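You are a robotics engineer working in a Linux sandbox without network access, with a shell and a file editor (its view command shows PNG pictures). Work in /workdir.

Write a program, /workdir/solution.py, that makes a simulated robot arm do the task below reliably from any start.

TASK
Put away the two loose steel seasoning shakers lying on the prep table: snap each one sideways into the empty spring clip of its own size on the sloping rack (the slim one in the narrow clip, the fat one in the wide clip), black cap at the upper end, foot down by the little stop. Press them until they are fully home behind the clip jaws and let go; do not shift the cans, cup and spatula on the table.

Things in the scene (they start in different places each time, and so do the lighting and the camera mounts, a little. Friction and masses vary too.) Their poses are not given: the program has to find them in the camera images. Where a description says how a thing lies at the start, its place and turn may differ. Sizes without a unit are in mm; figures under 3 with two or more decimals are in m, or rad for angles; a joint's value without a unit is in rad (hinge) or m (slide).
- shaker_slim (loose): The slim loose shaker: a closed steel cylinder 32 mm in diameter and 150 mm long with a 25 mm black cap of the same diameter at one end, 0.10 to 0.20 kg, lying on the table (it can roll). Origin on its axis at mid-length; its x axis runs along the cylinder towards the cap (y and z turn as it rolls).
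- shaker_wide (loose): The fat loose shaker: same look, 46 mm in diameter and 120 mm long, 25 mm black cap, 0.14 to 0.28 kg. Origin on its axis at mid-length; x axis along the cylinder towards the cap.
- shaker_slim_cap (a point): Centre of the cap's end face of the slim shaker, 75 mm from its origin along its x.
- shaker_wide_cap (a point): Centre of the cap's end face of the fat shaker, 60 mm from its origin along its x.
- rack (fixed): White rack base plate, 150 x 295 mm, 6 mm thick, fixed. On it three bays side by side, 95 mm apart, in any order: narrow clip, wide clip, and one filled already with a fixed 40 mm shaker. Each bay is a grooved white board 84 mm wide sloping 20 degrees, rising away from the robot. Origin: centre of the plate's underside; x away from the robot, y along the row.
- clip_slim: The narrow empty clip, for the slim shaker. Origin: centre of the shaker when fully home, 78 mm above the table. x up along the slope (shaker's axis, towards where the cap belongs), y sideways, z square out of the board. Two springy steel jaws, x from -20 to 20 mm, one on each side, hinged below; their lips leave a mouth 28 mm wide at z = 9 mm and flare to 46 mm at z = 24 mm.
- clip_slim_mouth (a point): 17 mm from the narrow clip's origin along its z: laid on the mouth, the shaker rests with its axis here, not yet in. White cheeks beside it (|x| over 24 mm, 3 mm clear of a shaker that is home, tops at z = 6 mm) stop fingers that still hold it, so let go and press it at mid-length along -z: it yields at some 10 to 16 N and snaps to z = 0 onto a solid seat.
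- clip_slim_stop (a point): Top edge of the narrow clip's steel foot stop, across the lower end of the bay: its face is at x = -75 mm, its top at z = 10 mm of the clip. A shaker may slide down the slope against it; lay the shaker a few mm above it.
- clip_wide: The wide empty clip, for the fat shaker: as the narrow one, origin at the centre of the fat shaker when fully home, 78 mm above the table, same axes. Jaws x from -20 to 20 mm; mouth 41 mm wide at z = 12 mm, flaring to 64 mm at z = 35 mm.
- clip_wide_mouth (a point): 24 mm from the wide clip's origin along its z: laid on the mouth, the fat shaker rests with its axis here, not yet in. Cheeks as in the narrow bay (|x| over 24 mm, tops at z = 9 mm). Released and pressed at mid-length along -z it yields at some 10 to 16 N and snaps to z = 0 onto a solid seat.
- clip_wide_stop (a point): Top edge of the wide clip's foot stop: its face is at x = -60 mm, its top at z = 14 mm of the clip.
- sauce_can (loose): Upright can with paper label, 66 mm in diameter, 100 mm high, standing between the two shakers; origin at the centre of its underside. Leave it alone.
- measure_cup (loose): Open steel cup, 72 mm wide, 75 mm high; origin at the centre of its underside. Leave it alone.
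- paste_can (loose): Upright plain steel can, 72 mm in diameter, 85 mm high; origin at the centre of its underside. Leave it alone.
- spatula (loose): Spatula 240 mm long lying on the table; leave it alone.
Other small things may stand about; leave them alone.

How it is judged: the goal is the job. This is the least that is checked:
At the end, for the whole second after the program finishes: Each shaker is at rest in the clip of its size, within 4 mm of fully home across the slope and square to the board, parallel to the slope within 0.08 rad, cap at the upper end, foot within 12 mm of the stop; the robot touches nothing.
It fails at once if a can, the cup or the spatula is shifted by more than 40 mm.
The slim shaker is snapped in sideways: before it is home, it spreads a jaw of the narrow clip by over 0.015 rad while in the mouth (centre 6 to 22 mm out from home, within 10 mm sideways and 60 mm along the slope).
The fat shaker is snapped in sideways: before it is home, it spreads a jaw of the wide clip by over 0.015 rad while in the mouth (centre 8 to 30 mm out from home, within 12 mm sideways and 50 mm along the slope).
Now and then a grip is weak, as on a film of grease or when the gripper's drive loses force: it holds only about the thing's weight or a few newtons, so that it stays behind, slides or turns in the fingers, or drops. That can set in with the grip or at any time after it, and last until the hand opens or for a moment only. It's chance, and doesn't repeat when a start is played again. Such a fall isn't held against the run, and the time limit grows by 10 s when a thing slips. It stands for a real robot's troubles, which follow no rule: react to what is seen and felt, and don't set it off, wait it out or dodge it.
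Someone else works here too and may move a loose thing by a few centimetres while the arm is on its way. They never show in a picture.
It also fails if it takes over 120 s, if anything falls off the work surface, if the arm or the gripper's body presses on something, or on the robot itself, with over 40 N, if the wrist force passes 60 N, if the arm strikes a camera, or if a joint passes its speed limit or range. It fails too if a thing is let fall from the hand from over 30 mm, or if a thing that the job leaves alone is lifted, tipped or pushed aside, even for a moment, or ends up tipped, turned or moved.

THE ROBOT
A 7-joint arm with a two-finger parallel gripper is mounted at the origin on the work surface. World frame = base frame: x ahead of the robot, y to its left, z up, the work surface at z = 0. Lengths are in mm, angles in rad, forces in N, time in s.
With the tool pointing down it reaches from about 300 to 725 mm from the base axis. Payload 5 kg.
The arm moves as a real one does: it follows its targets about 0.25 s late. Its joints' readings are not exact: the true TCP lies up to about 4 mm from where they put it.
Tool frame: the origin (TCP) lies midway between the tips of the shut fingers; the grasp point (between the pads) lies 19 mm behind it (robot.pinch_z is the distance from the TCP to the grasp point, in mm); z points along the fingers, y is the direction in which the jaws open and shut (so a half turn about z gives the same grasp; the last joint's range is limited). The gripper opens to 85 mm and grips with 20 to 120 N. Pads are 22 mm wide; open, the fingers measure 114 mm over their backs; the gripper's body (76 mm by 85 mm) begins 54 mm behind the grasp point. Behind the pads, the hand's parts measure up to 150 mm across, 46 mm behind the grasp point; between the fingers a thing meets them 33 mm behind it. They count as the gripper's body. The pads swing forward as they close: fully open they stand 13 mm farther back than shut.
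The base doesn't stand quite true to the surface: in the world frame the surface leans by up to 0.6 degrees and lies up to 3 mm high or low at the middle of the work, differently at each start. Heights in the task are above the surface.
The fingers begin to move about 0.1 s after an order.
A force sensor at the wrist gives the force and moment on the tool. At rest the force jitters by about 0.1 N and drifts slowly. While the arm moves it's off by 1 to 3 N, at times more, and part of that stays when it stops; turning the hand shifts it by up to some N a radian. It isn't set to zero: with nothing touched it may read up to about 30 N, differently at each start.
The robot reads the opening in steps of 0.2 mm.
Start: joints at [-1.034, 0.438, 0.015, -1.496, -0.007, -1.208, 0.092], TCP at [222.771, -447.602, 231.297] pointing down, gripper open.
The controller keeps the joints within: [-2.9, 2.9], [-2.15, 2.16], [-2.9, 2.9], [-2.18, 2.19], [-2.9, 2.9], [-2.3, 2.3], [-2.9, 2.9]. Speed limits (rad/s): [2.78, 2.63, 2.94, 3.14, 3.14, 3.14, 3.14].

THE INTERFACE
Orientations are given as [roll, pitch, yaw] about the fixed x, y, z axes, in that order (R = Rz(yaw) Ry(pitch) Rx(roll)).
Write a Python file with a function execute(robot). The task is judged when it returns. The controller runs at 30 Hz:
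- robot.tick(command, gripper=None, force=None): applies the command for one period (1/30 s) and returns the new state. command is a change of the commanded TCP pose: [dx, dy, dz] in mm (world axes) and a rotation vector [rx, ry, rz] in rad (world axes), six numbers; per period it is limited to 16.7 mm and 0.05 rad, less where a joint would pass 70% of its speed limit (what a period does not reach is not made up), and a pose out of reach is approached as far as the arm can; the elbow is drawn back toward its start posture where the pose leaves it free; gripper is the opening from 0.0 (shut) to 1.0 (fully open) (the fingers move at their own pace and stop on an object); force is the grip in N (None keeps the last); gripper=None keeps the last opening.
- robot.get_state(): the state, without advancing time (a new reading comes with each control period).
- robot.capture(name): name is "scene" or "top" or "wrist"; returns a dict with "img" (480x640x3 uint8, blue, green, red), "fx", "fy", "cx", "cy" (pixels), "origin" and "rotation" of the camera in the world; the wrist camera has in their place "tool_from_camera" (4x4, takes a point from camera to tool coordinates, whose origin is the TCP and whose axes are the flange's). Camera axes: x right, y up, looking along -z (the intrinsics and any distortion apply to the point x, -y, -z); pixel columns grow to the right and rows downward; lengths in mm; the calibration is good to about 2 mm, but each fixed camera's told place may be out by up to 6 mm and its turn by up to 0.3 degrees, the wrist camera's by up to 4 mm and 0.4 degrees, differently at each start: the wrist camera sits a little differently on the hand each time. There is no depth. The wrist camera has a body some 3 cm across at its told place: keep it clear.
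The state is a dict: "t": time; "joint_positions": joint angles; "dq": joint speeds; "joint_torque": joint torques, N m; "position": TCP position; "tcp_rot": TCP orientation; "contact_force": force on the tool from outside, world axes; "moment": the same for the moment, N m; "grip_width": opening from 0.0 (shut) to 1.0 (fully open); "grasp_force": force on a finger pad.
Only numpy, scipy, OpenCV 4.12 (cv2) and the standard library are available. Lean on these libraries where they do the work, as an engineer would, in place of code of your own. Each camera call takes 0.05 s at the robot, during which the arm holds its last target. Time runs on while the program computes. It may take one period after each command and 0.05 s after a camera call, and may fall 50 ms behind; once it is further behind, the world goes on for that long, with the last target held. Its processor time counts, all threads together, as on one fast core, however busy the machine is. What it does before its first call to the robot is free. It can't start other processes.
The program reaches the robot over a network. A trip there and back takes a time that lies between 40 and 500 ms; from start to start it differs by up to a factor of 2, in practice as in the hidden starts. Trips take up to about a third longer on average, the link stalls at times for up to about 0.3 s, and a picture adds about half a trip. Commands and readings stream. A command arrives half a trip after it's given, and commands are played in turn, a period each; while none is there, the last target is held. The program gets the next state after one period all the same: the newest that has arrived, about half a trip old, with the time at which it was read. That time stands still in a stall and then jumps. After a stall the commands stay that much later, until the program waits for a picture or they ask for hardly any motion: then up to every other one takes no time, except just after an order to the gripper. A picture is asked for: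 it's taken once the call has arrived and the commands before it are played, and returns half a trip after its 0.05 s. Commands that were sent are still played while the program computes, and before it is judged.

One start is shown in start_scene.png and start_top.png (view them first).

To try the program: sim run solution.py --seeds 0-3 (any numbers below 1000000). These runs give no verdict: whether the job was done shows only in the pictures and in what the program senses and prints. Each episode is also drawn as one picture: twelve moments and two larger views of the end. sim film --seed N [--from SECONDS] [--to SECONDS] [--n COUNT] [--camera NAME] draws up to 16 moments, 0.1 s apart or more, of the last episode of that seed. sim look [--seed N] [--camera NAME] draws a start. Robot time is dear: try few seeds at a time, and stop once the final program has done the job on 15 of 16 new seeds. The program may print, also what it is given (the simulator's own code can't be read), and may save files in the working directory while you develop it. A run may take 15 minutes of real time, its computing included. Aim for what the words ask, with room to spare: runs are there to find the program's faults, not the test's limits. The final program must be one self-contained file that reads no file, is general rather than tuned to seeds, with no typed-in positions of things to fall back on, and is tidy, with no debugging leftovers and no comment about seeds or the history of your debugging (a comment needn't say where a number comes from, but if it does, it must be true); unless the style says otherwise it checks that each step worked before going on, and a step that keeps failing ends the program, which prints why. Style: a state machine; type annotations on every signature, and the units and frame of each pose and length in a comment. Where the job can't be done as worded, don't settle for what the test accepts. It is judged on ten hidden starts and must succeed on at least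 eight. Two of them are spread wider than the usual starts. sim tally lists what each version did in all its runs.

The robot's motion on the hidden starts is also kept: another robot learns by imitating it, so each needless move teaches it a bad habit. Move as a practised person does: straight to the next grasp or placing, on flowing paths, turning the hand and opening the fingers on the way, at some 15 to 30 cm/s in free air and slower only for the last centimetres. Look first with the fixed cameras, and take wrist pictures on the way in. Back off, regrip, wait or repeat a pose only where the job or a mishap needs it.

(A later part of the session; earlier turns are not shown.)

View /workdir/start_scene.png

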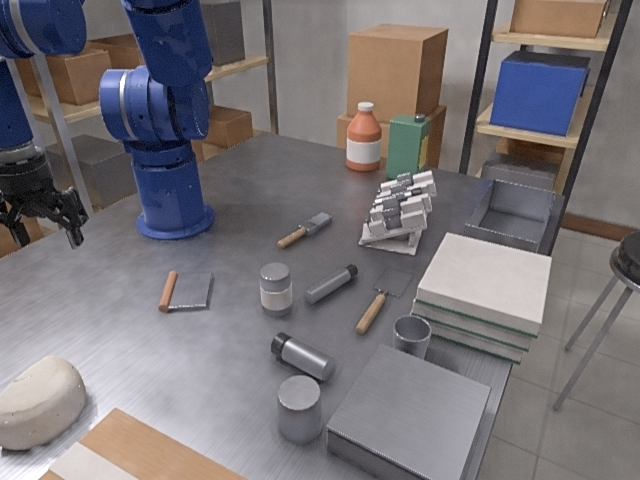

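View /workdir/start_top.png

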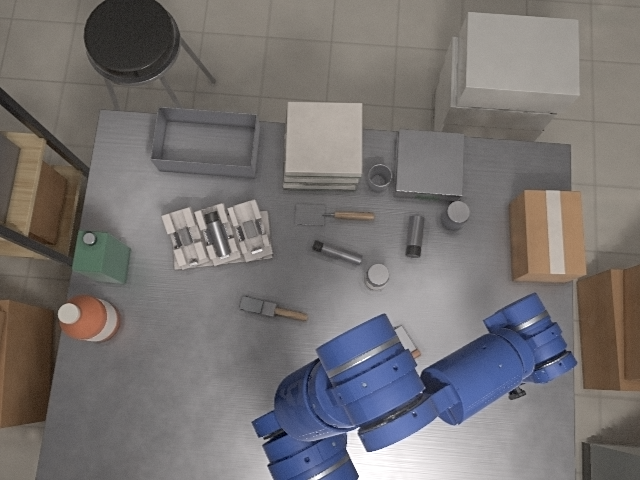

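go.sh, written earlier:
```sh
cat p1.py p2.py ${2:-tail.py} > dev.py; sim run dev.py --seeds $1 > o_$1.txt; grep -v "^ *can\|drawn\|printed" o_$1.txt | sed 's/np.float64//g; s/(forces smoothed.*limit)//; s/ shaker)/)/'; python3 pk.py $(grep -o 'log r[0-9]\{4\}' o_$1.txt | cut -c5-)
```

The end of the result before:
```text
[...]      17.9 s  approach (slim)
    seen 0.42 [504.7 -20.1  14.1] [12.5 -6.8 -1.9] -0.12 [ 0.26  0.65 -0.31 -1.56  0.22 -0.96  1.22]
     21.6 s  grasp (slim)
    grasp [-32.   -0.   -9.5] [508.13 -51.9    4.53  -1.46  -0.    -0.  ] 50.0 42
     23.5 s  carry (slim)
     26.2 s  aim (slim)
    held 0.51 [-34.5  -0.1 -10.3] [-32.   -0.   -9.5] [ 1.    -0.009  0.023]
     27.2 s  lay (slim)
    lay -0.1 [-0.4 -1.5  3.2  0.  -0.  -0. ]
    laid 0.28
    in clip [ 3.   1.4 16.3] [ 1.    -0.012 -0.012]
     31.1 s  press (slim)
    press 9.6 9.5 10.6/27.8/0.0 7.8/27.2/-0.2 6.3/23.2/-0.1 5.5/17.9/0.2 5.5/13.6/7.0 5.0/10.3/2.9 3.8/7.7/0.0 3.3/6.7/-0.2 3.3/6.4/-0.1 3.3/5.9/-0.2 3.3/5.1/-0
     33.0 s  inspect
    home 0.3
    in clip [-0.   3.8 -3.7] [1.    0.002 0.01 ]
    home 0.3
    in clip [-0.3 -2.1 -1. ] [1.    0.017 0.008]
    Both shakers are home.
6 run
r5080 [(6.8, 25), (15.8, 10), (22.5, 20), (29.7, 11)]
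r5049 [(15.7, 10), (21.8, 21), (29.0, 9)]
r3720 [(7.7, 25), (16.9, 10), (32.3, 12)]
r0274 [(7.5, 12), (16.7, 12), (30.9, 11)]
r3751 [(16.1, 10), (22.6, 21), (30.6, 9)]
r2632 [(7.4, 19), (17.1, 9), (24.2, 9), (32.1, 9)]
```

```bash
cd /workdir && cat p1.py
```

```bash
cd /workdir && head -c 29000 p2.py
```

```bash
cd /workdir && tail -c +29001 p2.py; cat tail.py go.sh ed.py; wc p1.py p2.py; ls pics | tail -30
```

```text
"""Snap two loose shakers into the spring clips of a sloping rack.

Lengths are in mm, angles in rad, forces in N, times in s, unless a comment says otherwise.
Frames:
  world  the robot's base: x ahead, y left, z up.
  tool   origin at the TCP, z along the fingers, y along the jaws' travel, camera on the +x side.
  clip   origin at the centre of a shaker that is home, x up the slope, z out of the board.
"""
from __future__ import annotations

import itertools
from collections import Counter
from dataclasses import dataclass, replace
from enum import Enum, auto
from typing import Any, Callable, Sequence

import cv2
import numpy as np
from scipy.optimize import least_squares
from scipy.spatial import KDTree
from scipy.spatial.transform import Rotation

Array = np.ndarray
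cv2.setNumThreads(1)
RNG = np.random.default_rng(0)
UP = np.array([0.0, 0.0, 1.0])


# ---------------------------------------------------------------------------- things

@dataclass(frozen=True)
class Size:
    """A shaker and its bay. Lengths in mm; heights are z in the clip frame."""
    name: str
    radius: float
    length: float
    mouth: float      # height of the axis when the shaker lies on the mouth
    cheek: float      # height of the cheeks' tops
    stop: float       # height of the foot stop's top
    flare: float      # height of the jaws' upper edges
    flare_y: float    # half the distance between those edges


SLIM = Size("slim", 16.0, 150.0, 17.0, 6.0, 10.0, 24.0, 23.6)
WIDE = Size("wide", 23.0, 120.0, 24.0, 9.0, 14.0, 35.0, 32.8)
FILLED = Size("filled", 20.0, 130.0, 21.0, 9.0, 12.0, 30.0, 28.8)
CAP = 28.3                    # mm: the black cap with the dark groove under it
SLOPE = np.radians(20.0)
BAY_PITCH = 95.0              # mm between bays
CLIP_HEIGHT = 78.0            # mm, clip origin above the table
CANS = ((33.0, 100.0, 30.0), (36.0, 85.0, 32.5), (36.0, 75.0, 34.5))   # radius, height, radius of the rim; mm
WORK_AREA = (200.0, 820.0, -620.0, 620.0)                # x from, to, y from, to; mm, world
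STROKE = 85.0                 # mm, the gripper's full opening


@dataclass(frozen=True)
class Pose:
    """A frame: position in mm and rotation matrix, in the world unless said otherwise."""
    p: Array
    rot: Array

    def apply(self, local: Array | Sequence[float]) -> Array:
        """Points of this frame (mm) in the parent frame."""
        return np.asarray(local, float) @ self.rot.T + self.p

    def local(self, points: Array) -> Array:
        """Points of the parent frame (mm) in this frame."""
        return (points - self.p) @ self.rot

    def shifted(self, x: float = 0.0, y: float = 0.0, z: float = 0.0) -> Pose:
        """The frame moved along its own axes, mm."""
        return Pose(self.apply([x, y, z]), self.rot)


@dataclass(frozen=True)
class Cylinder:
    """Centre in mm and unit axis (towards the cap or the top), in the world unless said otherwise."""
    centre: Array
    axis: Array
    radius: float
    length: float

    def seen_from(self, frame: Pose) -> Cylinder:
        return replace(self, centre=frame.local(self.centre), axis=self.axis @ frame.rot)

    def carried_by(self, frame: Pose) -> Cylinder:
        return replace(self, centre=frame.apply(self.centre), axis=frame.rot @ self.axis)

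    def distance(self, points: Array) -> Array:
        """Signed distance in mm of points from the surface."""
        offset = points - self.centre
        along = offset @ self.axis
        radial = np.linalg.norm(offset - along[..., None] * self.axis, axis=-1)
        return box_distance(np.stack([np.abs(along) - self.length / 2, radial - self.radius], -1))


@dataclass(frozen=True)
class Can:
    """An upright can or cup: its place (x, y in mm, world) and its kind from CANS."""
    place: Array
    kind: tuple[float, float, float]

    def distance(self, points: Array) -> Array:
        """Signed distance in mm of world points from it, taken to be as large as any kind."""
        radius, height = np.max(CANS, 0)[:2]
        return Cylinder(np.r_[self.place, height / 2], UP, radius, height).distance(points)


@dataclass(frozen=True)
class Rack:
    """Middle clip's origin (mm, world), the bays' heading, their turn on the plate, bays right to left."""
    centre: Array
    bay_yaw: float
    skew: float
    order: tuple[Size, ...]

    @property
    def row_yaw(self) -> float:
        return self.bay_yaw - self.skew

    def home(self, size: Size) -> Cylinder:
        clip = self.clip(size)
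        return Cylinder(clip.p, clip.rot[:, 0], size.radius, size.length)

    def clip(self, size: Size) -> Pose:
        side = heading(self.row_yaw + np.pi / 2) * BAY_PITCH * (self.order.index(size) - 1)
        return Pose(self.centre + side, slope_rotation(self.bay_yaw))

    def distance(self, points: Array) -> Array:
        """Signed distance in mm of world points from the plate, the bays with their jaws and the fixed shaker."""
        plate = Pose(self.centre * [1, 1, 0], turn("z", self.row_yaw))
        boxes = [np.abs(plate.local(points)) - [80.0, 150.0, 6.0]]
        for size in self.order:
            local = self.clip(size).local(points)
            boxes.append(np.abs(local - [-3.0, 0.0, size.cheek - 30.0]) - [85.0, 43.0, 30.0])
            boxes.append(np.abs(local) - [20.0, size.flare_y, size.flare])
            if size is FILLED:
                boxes.append(np.abs(local) - [size.length / 2, size.radius, size.radius])
        under = np.abs(plate.local(points)) - [75.0, 140.0, 45.0]
        return box_distance(np.stack(boxes + [under])).min(0)


class Clutter:
    """Low things on the table, known only by points (x, y in mm, world) that they cover."""
    HEIGHT = 22.0     # mm

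    def __init__(self, places: Array) -> None:
        self.tree = KDTree(np.vstack([places, [[1e4, 1e4]]]))

    def distance(self, points: Array) -> Array:
        across = np.minimum(self.tree.query(points[..., :2], distance_upper_bound=60.0)[0], 60.0)
        return np.hypot(across, np.maximum(points[..., 2] - self.HEIGHT, 0.0))


Obstacle = Cylinder | Can | Rack | Clutter


def box_distance(excess: Array) -> Array:
    """Signed distance from a box, given how far a point exceeds each half size."""
    return np.linalg.norm(np.maximum(excess, 0.0), axis=-1) + np.minimum(excess.max(-1), 0.0)


def unit(v: Array) -> Array:
    return v / (np.linalg.norm(v, axis=-1, keepdims=True) + 1e-9)


def wrap(angle: float) -> float:
    return (angle + np.pi) % (2 * np.pi) - np.pi


def turn(axes: str, angles: float | Array | Sequence[float]) -> Array:
    return Rotation.from_euler(axes, angles).as_matrix()


def heading(yaw: float | Array, rise: float | Array = 0.0) -> Array:
    """Unit vectors with the given heading and rise above the horizontal."""
    return np.stack([np.cos(yaw) * np.cos(rise), np.sin(yaw) * np.cos(rise), np.sin(rise) + 0 * yaw], -1)


def yaw_of(v: Array) -> float:
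    return float(np.arctan2(v[1], v[0]))


def slope_rotation(yaw: float | Array) -> Array:
    """Rotation matrices of clip frames with the given headings."""
    return np.stack([heading(yaw, SLOPE), heading(yaw + np.pi / 2), heading(yaw, SLOPE + np.pi / 2)], -1)


def pad_setback(opening: float) -> float:
    """How far behind the TCP the finger tips stand at an opening, mm."""
    return 57.3 - float(np.sqrt(57.5 ** 2 - (opening / 2 - 5.6) ** 2))


# ---------------------------------------------------------------------------- pictures

class View:
    """A picture with its camera (pose in mm; x right, y up, looking along -z) and its edge maps."""

    def __init__(self, shot: dict[str, Any], camera: Pose, blur: float, hidden: Sequence[Array] = ()) -> None:
        """blur is in pixels; hidden lists the corners (mm) of convex bodies that block the view."""
        self.origin = camera.p
        self.focal = shot["fx"]
        intrinsics = np.array([[shot["fx"], 0, shot["cx"]], [0, shot["fy"], shot["cy"]], [0, 0, 1]])
        self.matrix = intrinsics @ np.diag([1.0, -1.0, -1.0]) @ camera.rot.T
        self.clear = np.ones(shot["img"].shape[:2], np.float32)
        for corners in hidden:
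            cv2.fillConvexPoly(self.clear, cv2.convexHull(self.project(corners).astype(np.int32)), 0.0)
        colour = cv2.GaussianBlur(shot["img"].astype(np.float32), (0, 0), blur) + 12.0
        blue, green, red = cv2.split(colour)
        self.tone = cv2.log((blue + green + red) / 3)
        self.warmth = cv2.log((green + red) / (2 * blue))
        gx, gy = (cv2.Sobel(self.tone, cv2.CV_32F, i, 1 - i, scale=1 / 8) * self.clear for i in (1, 0))
        self.gradient = cv2.merge([gx, gy])
        power = gx * gx + gy * gy + (0.03 / blur) ** 2
        self.grain = cv2.merge([(gx * gx - gy * gy) / power, 2 * gx * gy / power])
        self.streaks = cv2.GaussianBlur(self.grain, (0, 0), 2.0 * blur - 0.5)
        self.fields: dict[float, Array] = {}

    def project(self, points: Array) -> Array:
        q = (points - self.origin) @ self.matrix.T
        return q[..., :2] / np.maximum(q[..., 2:], 1.0)

    def sample(self, image: Array, pixels: Array) -> Array:
        """Values of an image at an (n, m, 2) array of pixels; zero outside."""
        return cv2.remap(image, pixels.astype(np.float32), None, cv2.INTER_LINEAR)

    def normals(self, points: Array, tangents: Array) -> tuple[Array, Array]:
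        """Pixels of edge points, and the edges' unit normals in the picture."""
        pixels = self.project(points)
        along = unit(self.project(points + tangents) - pixels)
        return pixels, along[..., ::-1] * [-1.0, 1.0]

    def alignment(self, field: Array, points: Array, tangents: Array) -> Array:
        """How far a map of edge directions (as doubled angles) runs along tangents at (n, m, 3) points."""
        pixels, n = self.normals(points, tangents)
        value = self.sample(field, pixels)
        return value[..., 0] * (n[..., 0] ** 2 - n[..., 1] ** 2) + value[..., 1] * 2 * n[..., 0] * n[..., 1]

    def edge_support(self, points: Array, tangents: Array, reach: float) -> Array:
        """How well picture edges within about `reach` pixels line up with (n, m, 3) model edge points."""
        if reach not in self.fields:
            width = 2 * int(5 * reach) + 5
            near = cv2.GaussianBlur(self.grain, (0, 0), reach)
            self.fields[reach] = (near - cv2.blur(self.grain, (width, width))) * self.clear[..., None]
        return self.alignment(self.fields[reach], points, tangents)

    def plan(self, image: Array, area: Sequence[float], z: float, step: float) -> tuple[Array, Array, Array]:
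        """Lay an image on the plane at height z: its values, where it is visible, and the grid's points."""
        x, y = np.meshgrid(np.arange(area[0], area[1], step), np.arange(area[2], area[3], step), indexing="ij")
        grid = np.stack([x, y, np.full_like(x, z)], -1)
        pixels = self.project(grid)
        return self.sample(image, pixels), self.sample(self.clear, pixels) > 0.99, grid


def peaks(score: Array, count: int, spacing: int) -> tuple[Array, ...]:
    """Indices of the highest local maxima of a map, at least `spacing` cells apart."""
    score = score.astype(np.float32)
    found = []
    for _ in range(count):
        column, row = cv2.minMaxLoc(score)[3]
        found.append((row, column))
        cv2.circle(score, (column, row), spacing, -1e3, -1)
    return tuple(np.array(found).T)


def climb(score: Callable[[Array], Array], starts: Array, spread: Sequence[float],
          rounds: int, trials: int) -> tuple[Array, Array]:
    """Improve each row of parameters by a shrinking random search; returns rows and scores, best first."""
    best, rows = starts, np.arange(len(starts))
    for i in range(rounds):
        steps = RNG.normal(size=(len(starts), trials, len(spread))) * spread * 0.65 ** i
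        steps[:, 0] = 0.0
        tried = best[:, None] + steps
        scores = score(tried.reshape(-1, len(spread))).reshape(len(starts), trials)
        best, value = tried[rows, scores.argmax(1)], scores.max(1)
    ranking = np.argsort(-value)
    return best[ranking], value[ranking]


def fit_edges(view: View, model: Callable[[Array], tuple[Array, Array]], start: Array, slack: Sequence[float],
              reaches: Sequence[int], polarity: Array | None = None) -> tuple[Array, float]:
    """Least-squares fit of a model's edge points to the strongest edges across them.

    slack is how far each parameter is expected to stray, reaches the search width of each pass in pixels,
    polarity the sign of each edge (0: either). Returns the parameters and the share of points on an edge.
    """
    params, share = start, 0.0
    for reach in reaches:
        pixels, normal = view.normals(*model(params))
        offsets = np.arange(-reach, reach + 0.1, 0.25)
        across = pixels[:, None] + offsets[:, None] * normal[:, None]
        slope = (view.sample(view.gradient, across) * normal[:, None]).sum(-1)
        sign = np.zeros((len(pixels), 1)) if polarity is None else polarity[:, None]
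        strength = np.where(sign == 0, np.abs(slope), slope * sign)
        pick = (strength * np.exp(-0.5 * (offsets / reach) ** 2)).argmax(1)
        weight = np.clip(strength[np.arange(len(pick)), pick] / 0.04, 0, 1) * (pick % (len(offsets) - 1) != 0)
        target = pixels + offsets[pick, None] * normal

        def misses(x: Array) -> Array:
            return ((view.project(model(x)[0]) - target) * normal).sum(-1)

        def residuals(x: Array) -> Array:
            miss = misses(x) / (0.25 * reach)
            return np.r_[0.5 * weight * np.sign(miss) * np.sqrt(np.log1p(miss ** 2)), (x - start) / slack]

        params = least_squares(residuals, params, x_scale=slack, method="lm", max_nfev=8 * len(start) + 8).x
        visible = view.sample(view.clear, pixels[None])[0] > 0.5
        share = float(((np.abs(misses(params)) < 1.5) & (weight > 0.3)).sum() / max(visible.sum(), 20))
    return params, share


def segments(ends: Sequence[tuple[Sequence[float], Sequence[float]]], step: float) -> tuple[Array, Array]:
    """Points about `step` mm apart on line segments, and their tangents."""
    points, tangents = [], []
    for a, b in np.array(ends, float):
        count = max(2, round(np.linalg.norm(b - a) / step))
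        points.append(a + (b - a) * ((np.arange(count) + 0.5) / count)[:, None])
        tangents.append(np.tile(unit(b - a), (count, 1)))
    return np.vstack(points), np.vstack(tangents)


def dark_spots(view: View, area: Sequence[float], z: float, count: int) -> Array:
    """World points (mm) at height z that might be black caps."""
    tone, visible, grid = view.plan(view.tone, area, z, 3.0)
    tone[~visible] = np.median(tone[visible]) if visible.any() else 0.0
    tone = cv2.morphologyEx(cv2.GaussianBlur(tone, (0, 0), 1.0), cv2.MORPH_CLOSE, np.ones((4, 4)))
    depth = cv2.morphologyEx(tone, cv2.MORPH_BLACKHAT, cv2.getStructuringElement(cv2.MORPH_ELLIPSE, (21, 21)))
    return grid[peaks(cv2.GaussianBlur(depth, (0, 0), 2.5), count, 9)]
< truncated lines 329-480 >
...is * p[:, :1] + p[:, 1:2] * [0, 1, 0], axis

    def score(p: Array) -> Array:
        centre, axis = poses(p)
        points, tangents = cylinder_points(view.origin, tool.apply(centre), axis @ tool.rot.T, held.radius, along, around)
        tangents[:, :6] = (axis @ tool.rot.T)[:, None] * around[:6, None]
        pixels, normal = view.normals(points[:, :18], tangents[:, :18])
        outside, inside = (view.sample(view.tone, pixels + s * normal) for s in (4.0, -4.0))
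        contrast = np.tanh((outside - inside) / 0.5).mean(1)
        return 0.4 * contrast + view.edge_support(points, tangents, 2.0).mean(1) - np.abs(p) @ [0, 0.01, 0.1, 0.2]

    rows = np.array(list(itertools.product(held.centre[0] + np.arange(-12.0, 13.0), (0.0,),
                                           np.arange(-0.48, 0.1, 0.08), np.arange(-0.18, 0.2, 0.06))))
    rows, scores = climb(score, rows[np.argsort(-score(rows))[:5]], (0.7, 0.6, 0.04, 0.03), 4, 40)
    centre, axis = poses(rows[:1])
    return replace(held, centre=centre[0], axis=axis[0]), float(scores[0])


def locate_on_rack(view: View, size: Size, rack: Rack, others: Sequence[Cylinder]) -> tuple[Cylinder, float]:
    """A shaker lying anyhow on the rack, other than those known, in a wrist picture, and the evidence."""
    def poses(p: Array) -> tuple[Array, Array]:
        axis = heading(p[:, 3], p[:, 4])
        return p[:, :3] - axis * (size.length - CAP) / 2, axis

    def score(p: Array, reach: float) -> Array:
        centre, axis = poses(p)
        inside = np.min([other.distance(at) for other in others for at in (centre, p[:, :3])], 0) < 0.5 * size.radius
        return shaker_score(view, centre, axis, size, reach) - inside

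    x, y = rack.centre[:2]
    rows = []
    for spot in dark_spots(view, (x - 170, x + 170, y - 220, y + 220), CLIP_HEIGHT + 30.0, 7):
        for z, yaw in itertools.product((45.0, 70.0, 95.0, 120.0), np.arange(0, 2 * np.pi, 0.1)):
            cap = view.origin + (spot - view.origin) * (z + 0.6 * size.radius - view.origin[2]) / (spot - view.origin)[2]
            rows.append((*cap[:2], z, yaw, SLOPE * np.cos(yaw - rack.bay_yaw)))
    rows = np.array(rows)
    rows, _ = climb(lambda p: score(p, 5.0), rows[np.argsort(-score(rows, 5.0))[:20]], (4, 4, 8, 0.05, 0.15), 3, 30)
    rows, scores = climb(lambda p: score(p, 2.0), rows[:5], (1.5, 1.5, 5, 0.02, 0.1), 6, 50)
    centre, axis = poses(rows[:1])
    seen, evidence = fit_shaker(view, Cylinder(centre[0], axis[0], size.radius, size.length), size, 8.0, 0.2)
    return seen, evidence if scores[0] > 0 else 0.0


def can_score(view: View, places: Array, kind: tuple[float, float, float], reach: float) -> Array:
    """Evidence for an upright can of a kind in CANS at (n, 2) world places: its rim, sides and foot."""
    radius, height, rim = kind
    side = np.linspace(-0.35, 0.35, 3) * height
    along = np.r_[np.full(20, height / 2), side, side, np.full(4, -height / 2)]
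    around = np.r_[np.linspace(-2.2, 2.2, 20), np.ones(3), -np.ones(3), np.linspace(-0.7, 0.7, 4)]
    centre = np.c_[places, np.full(len(places), height / 2)]
    points, tangents = cylinder_points(view.origin, centre, np.tile(UP, (len(places), 1)), radius, along, around,
                                       np.r_[np.full(20, rim / radius), np.ones(10)])
    tangents[:, 20:26] = UP
    visible = view.sample(view.clear, view.project(points)).sum(1)
    return view.edge_support(points, tangents, reach).sum(1) / np.maximum(visible, 14.0)


def rim_spots(view: View, area: Sequence[float], radius: float, height: float, count: int) -> Array:
    """World places (mm) at which a view from above shows a ring like a can's rim."""
    tone, visible, grid = view.plan(view.tone, area, height, 3.0)
    gx, gy = (cv2.Sobel(tone, cv2.CV_32F, i, 1 - i, scale=1 / 8) for i in (1, 0))
    weight = cv2.erode(visible.astype(np.float32), None) / (gx * gx + gy * gy + 0.03 ** 2)
    x, y = np.meshgrid(*[np.arange(-15.0, 16.0)] * 2)
    ring, angle = np.exp(-0.5 * (np.hypot(x, y) - radius / 3.0) ** 2), 2 * np.arctan2(y, x)
    votes = (cv2.filter2D((gx * gx - gy * gy) * weight, -1, ring * np.cos(angle))
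             + cv2.filter2D(2 * gx * gy * weight, -1, ring * np.sin(angle)))
    return grid[peaks(votes, count, 12)][:, :2]


def find_cans(top: View, scene: View, rack: Rack) -> list[Can]:
    """The two cans and the cup, as far as the fixed cameras show them."""
    found = []
    spots = rim_spots(top, WORK_AREA, 32.0, 87.0, 24)
    spots = spots[rack.distance(np.c_[spots, np.full(len(spots), 30.0)]) > 25.0][:12]
    for kind in CANS:
        places, scores = climb(lambda p: can_score(top, p, kind, 0.8), spots, (3.0, 3.0), 3, 20)
        for place, score in zip(places[:6], scores):
            other, second = climb(lambda p: can_score(scene, p, kind, 0.8), place[None], (7.0, 7.0), 4, 50)
            found.append((score + second[0], (place + other[0]) / 2, kind))
    cans: list[Can] = []
    for score, place, kind in sorted(found, key=lambda item: -item[0]):
        if score > 0.3 and len(cans) < len(CANS) and all(np.linalg.norm(place - c.place) > 60 for c in cans):
            cans.append(Can(place, kind))
            print("can", round(score,2), place, kind)
    return cans


def refind_can(view: View, can: Can) -> Can:
    """A can's place according to a wrist picture; unchanged if it does not show there."""
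    grid = can.place + np.array(list(itertools.product(np.arange(-48.0, 49.0, 4.0), repeat=2)))
    grid = grid[np.argsort(-can_score(view, grid, can.kind, 4.0))[:3]]
    places, scores = climb(lambda p: can_score(view, p, can.kind, 2.0), grid, (2.0, 2.0), 3, 20)
    needed = 0.1 if np.linalg.norm(places[0] - can.place) < 15.0 else 0.2
    print("recan", can.place, places[0]-can.place, round(scores[0],2))
    return Can(places[0], can.kind) if scores[0] > needed else can


def find_clutter(view: View, shaker: Cylinder) -> Clutter:
    """The wooden handles of utensils round a shaker, told from the steel table by their colour."""
    x, y = shaker.centre[:2]
    warmth, visible, grid = view.plan(view.warmth, (x - 130, x + 130, y - 130, y + 130), 12.0, 3.0)
    wood = (visible & (warmth > np.median(warmth[visible]) + 0.22)).astype(np.uint8)
    places = grid[cv2.morphologyEx(wood, cv2.MORPH_OPEN, np.ones((3, 3))) > 0]
    return Clutter(places[shaker.distance(places) > 5.0, :2])


# ---------------------------------------------------------------------------- the rack

def bay_edges(size: Size, step: float) -> tuple[Array, Array]:
    """Edge points (mm, clip frame) of a bay's cheek tops, jaws, stop and seat."""
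    def rectangle(x0: float, x1: float, y0: float, y1: float, z: float) -> list[Any]:
        corners = [(x0, y0, z), (x1, y0, z), (x1, y1, z), (x0, y1, z)]
        return list(zip(corners, corners[1:] + corners[:1]))

    half, inner, seat = size.length / 2, size.radius + 3.4, 0.66 * size.radius
    ends = rectangle(-half - 6, -half, -seat, seat, size.stop)
    for s in (-1, 1):
        ends += rectangle(24.1, 79.8, s * inner, s * 41.6, size.cheek)
        ends += rectangle(-half + 0.3, -24.1, s * inner, s * 41.6, size.cheek)
        ends.append(((-20, s * size.flare_y, size.flare), (20, s * size.flare_y, size.flare)))
    if size is not FILLED:
        ends += rectangle(-25, 25, -seat, seat, -size.radius)
    return segments(ends, step)


def bay_patches(size: Size) -> Array:
    """Rows of x, y, z (mm, clip frame) and how light the bay is there: 1 white, -1 steel, less for black."""
    r, half = size.radius, size.length / 2
    rows = [(x, s * y, size.cheek, 1.0) for x in (30, 45, 60, 74, -32, 6 - half) for y in (r + 7, 37) for s in (-1, 1)]
    rows += [(x, s * (size.flare_y - 4), size.flare - 6, -1.0) for x in (-14, 0, 14) for s in (-1, 1)]
    if size is FILLED:
        rows += [(x, y, r - 3, -2.5) for x in (42, 50, 58) for y in (-11, 0, 11)]
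        rows += [(x, y, r - 3, -0.7) for x in (-52, -35, -10, 15) for y in (-12, 12)]
    else:
        rows += [(x, y * r, -r, -1.0) for x in (-18, 0, 18) for y in (-0.45, 0, 0.45)]
        rows += [(x, y * r, -r - 6, 0.6) for x in (42, 55, 68, -36) for y in (-0.4, 0.4)]
    return np.array(rows)


def place_bays(params: Array, parts: Sequence[Array], points: bool = True) -> Array:
    """Clip-frame points (or directions) of the three bays in the world, for rows of x, y, z, bay yaw, skew."""
    rot = slope_rotation(params[:, 3]).transpose(0, 2, 1)
    side = heading(params[:, 3] - params[:, 4] + np.pi / 2) * BAY_PITCH
    return np.concatenate([part @ rot + points * (params[:, :3] + (i - 1) * side)[:, None]
                           for i, part in enumerate(parts)], 1)


BAY_EDGES = {size: bay_edges(size, 16.0) for size in (SLIM, WIDE, FILLED)}
FINE_BAY_EDGES = {size: bay_edges(size, 7.0) for size in (SLIM, WIDE, FILLED)}
BAY_PATCHES = {size: bay_patches(size) for size in (SLIM, WIDE, FILLED)}


def rack_score(view: View, params: Array, order: Sequence[Size], reach: float | None) -> Array:
    """Evidence for racks (see `place_bays`): the pattern of light and dark and, given a reach, the edges."""
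    pixels = view.project(place_bays(params, [BAY_PATCHES[size][:, :3] for size in order]))
    light = np.concatenate([BAY_PATCHES[size][:, 3] for size in order])
    seen = view.sample(view.clear, pixels) + 1e-6
    score = np.zeros(len(params))
    for image, expected in ((view.tone, light), (view.warmth, np.sign(light))):
        a, b = (seen * (v - (v * seen).sum(1, keepdims=True) / seen.sum(1, keepdims=True))
                for v in (view.sample(image, pixels), expected))
        score += 0.25 * (unit(a) * unit(b)).sum(1)
    if reach is None:
        return score
    points, tangents = zip(*[BAY_EDGES[size] for size in order])
    return score + view.edge_support(place_bays(params, points), place_bays(params, tangents, False), reach).mean(1)


def find_rack(top: View) -> tuple[Rack, float]:
    """The rack in the top picture, hung on the cap of the shaker that is in it already, and its score."""
    found = []
    spots = dark_spots(top, WORK_AREA, CLIP_HEIGHT + 30.0, 10)
    for order in itertools.permutations((SLIM, WIDE, FILLED)):
        rows = []
        for spot, veer, skew in itertools.product(spots, np.arange(-0.7, 0.71, 0.1), (-0.1, 0.05, 0.2)):
            rows.append((*spot[:2], CLIP_HEIGHT, yaw_of(spot) + veer, skew))
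        rows = np.array(rows)
        rows[:, :3] -= (43.0 * heading(rows[:, 3])
                        + heading(rows[:, 3] - rows[:, 4] + np.pi / 2) * BAY_PITCH * (order.index(FILLED) - 1))
        rows = rows[np.argsort(-rack_score(top, rows, order, None))[:3]]
        rows, scores = climb(lambda p: rack_score(top, p, order, None), rows, (5, 5, 0, 0.06, 0.05), 3, 30)
        found.append((scores[0], rows[0], order))
    racks = []
    for _, row, order in sorted(found, key=lambda item: -item[0])[:3]:
        rows, scores = climb(lambda p: rack_score(top, p, order, 0.8), row[None], (2.5, 2.5, 0, 0.025, 0.025), 5, 40)
        racks.append((Rack(rows[0, :3], rows[0, 3], rows[0, 4], order), float(scores[0])))
    return max(racks, key=lambda item: item[1])


def fit_rack(view: View, rack: Rack, orders: Sequence[tuple[Size, ...]]) -> tuple[Rack, float]:
    """Refine the rack in a wrist picture, trying each order of bays; returns it and the share of edges found."""
    start = np.r_[rack.centre, rack.bay_yaw, rack.skew]
    found = []
    for order in orders:
        rows, _ = climb(lambda p: rack_score(view, p, order, 4.0), start[None], (7, 7, 2, 0.015, 0.004), 4, 70)
        rows, scores = climb(lambda p: rack_score(view, p, order, 1.5), rows, (1.2, 1.2, 2.5, 0.008, 0.005), 5, 50)
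        found.append((scores[0] + 0.04 * (order == rack.order), rows[0], order))
    if len(found)>1: print([round(r[0],2) for r in found])
    _, start, order = max(found, key=lambda item: item[0])
    points, tangents = zip(*[FINE_BAY_EDGES[size] for size in order])
    x, share = fit_edges(view, lambda p: (place_bays(p[None], points)[0], place_bays(p[None], tangents, False)[0]),
                         start, (5.0, 5.0, 5.0, 0.03, 0.01), (5, 4, 3, 2))
    return Rack(x[:3], x[3], x[4], order), share


# ---------------------------------------------------------------------------- the hand

def hand_boxes(opening: float) -> list[tuple[Array, Array]]:
    """The hand at an opening as boxes: lowest and highest corner, mm, tool frame."""
    y, tip = opening / 2, -pad_setback(opening)
    right = [((-11.0, y, tip - 38), (11.0, y + 8, tip)),
             ((-8.0, y, tip - 45), (8.0, y + 15, tip - 10)),
             ((-19.5, y - 5, tip - 58), (19.5, y + 16, tip - 37)),
             ((-14.0, y, tip - 70), (14.0, y + 33, tip - 44)),
             ((-19.5, min(y - 5, 6.0), -110.0), (19.5, y + 5, tip - 52)),
             ((-14.0, y, -115.0), (14.0, max(y + 28, 66.0), tip - 60))]
    boxes = [(np.array(low), np.array(high)) for low, high in right]
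    boxes += [(low * [1, -1, 1], high * [1, -1, 1]) for low, high in boxes]
    return boxes + [(np.array([-38.0, -42.5, -130.0]), np.array([38.0, 42.5, -73.0]))]


def hand_corners(opening: float, margin: float = 0.0) -> Array:
    """The corners of the hand's boxes, grown by a margin: (boxes, 8, 3), mm, tool frame."""
    return np.array([list(itertools.product(*zip(np.minimum(a, b) - margin, np.maximum(a, b) + margin)))
                     for a, b in hand_boxes(opening)])


def calibrate_wrist(shot: dict[str, Any], opening: float) -> Pose:
    """The wrist camera in the tool frame (mm), shifted so that the black pads appear where they are."""
    told = Pose(shot["tool_from_camera"][:3, 3], shot["tool_from_camera"][:3, :3])
    view = View(shot, told, 1.0)
    y, tip = opening / 2 + 0.35, -pad_setback(opening)
    points, tangents = segments([((8, -y, tip), (-8, -y, tip)), ((-11, -y, tip - 4), (-11, -y, tip - 24)),
                                 ((-8, y, tip), (8, y, tip)), ((-11, y, tip - 20), (-11, y, tip - 4)),
                                 ((11, y, tip), (11, y + 6, tip))], 1.0)

    def score(shifts: Array) -> Array:
        pixels, normal = view.normals(points - shifts[:, None], tangents)
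        inside, outside = (view.sample(view.tone, pixels + s * normal) for s in (3.0, -3.0))
        return np.tanh(outside - inside).mean(1)

    grid = np.array(list(itertools.product(np.arange(-7.0, 7.1, 1.4), repeat=3)))
    shift, share = fit_edges(view, lambda x: (points - x, tangents), grid[score(grid).argmax()],
                             (3.0, 3.0, 3.0), (6, 3), -np.ones(len(points)))
    print("wrist", shift.round(1), share)
    return Pose(told.p + shift, told.rot) if share > 0.5 else told


def fixed_view(shot: dict[str, Any], hidden: Sequence[Array] = ()) -> View:
    return View(shot, Pose(np.asarray(shot["origin"]), turn("xyz", shot["rotation"])), 0.7, hidden)


def wrist_view(shot: dict[str, Any], mount: Pose, tool: Pose, hidden: Sequence[Array]) -> View:
    return View(shot, Pose(tool.apply(mount.p), tool.rot @ mount.rot), 1.3, hidden)
```

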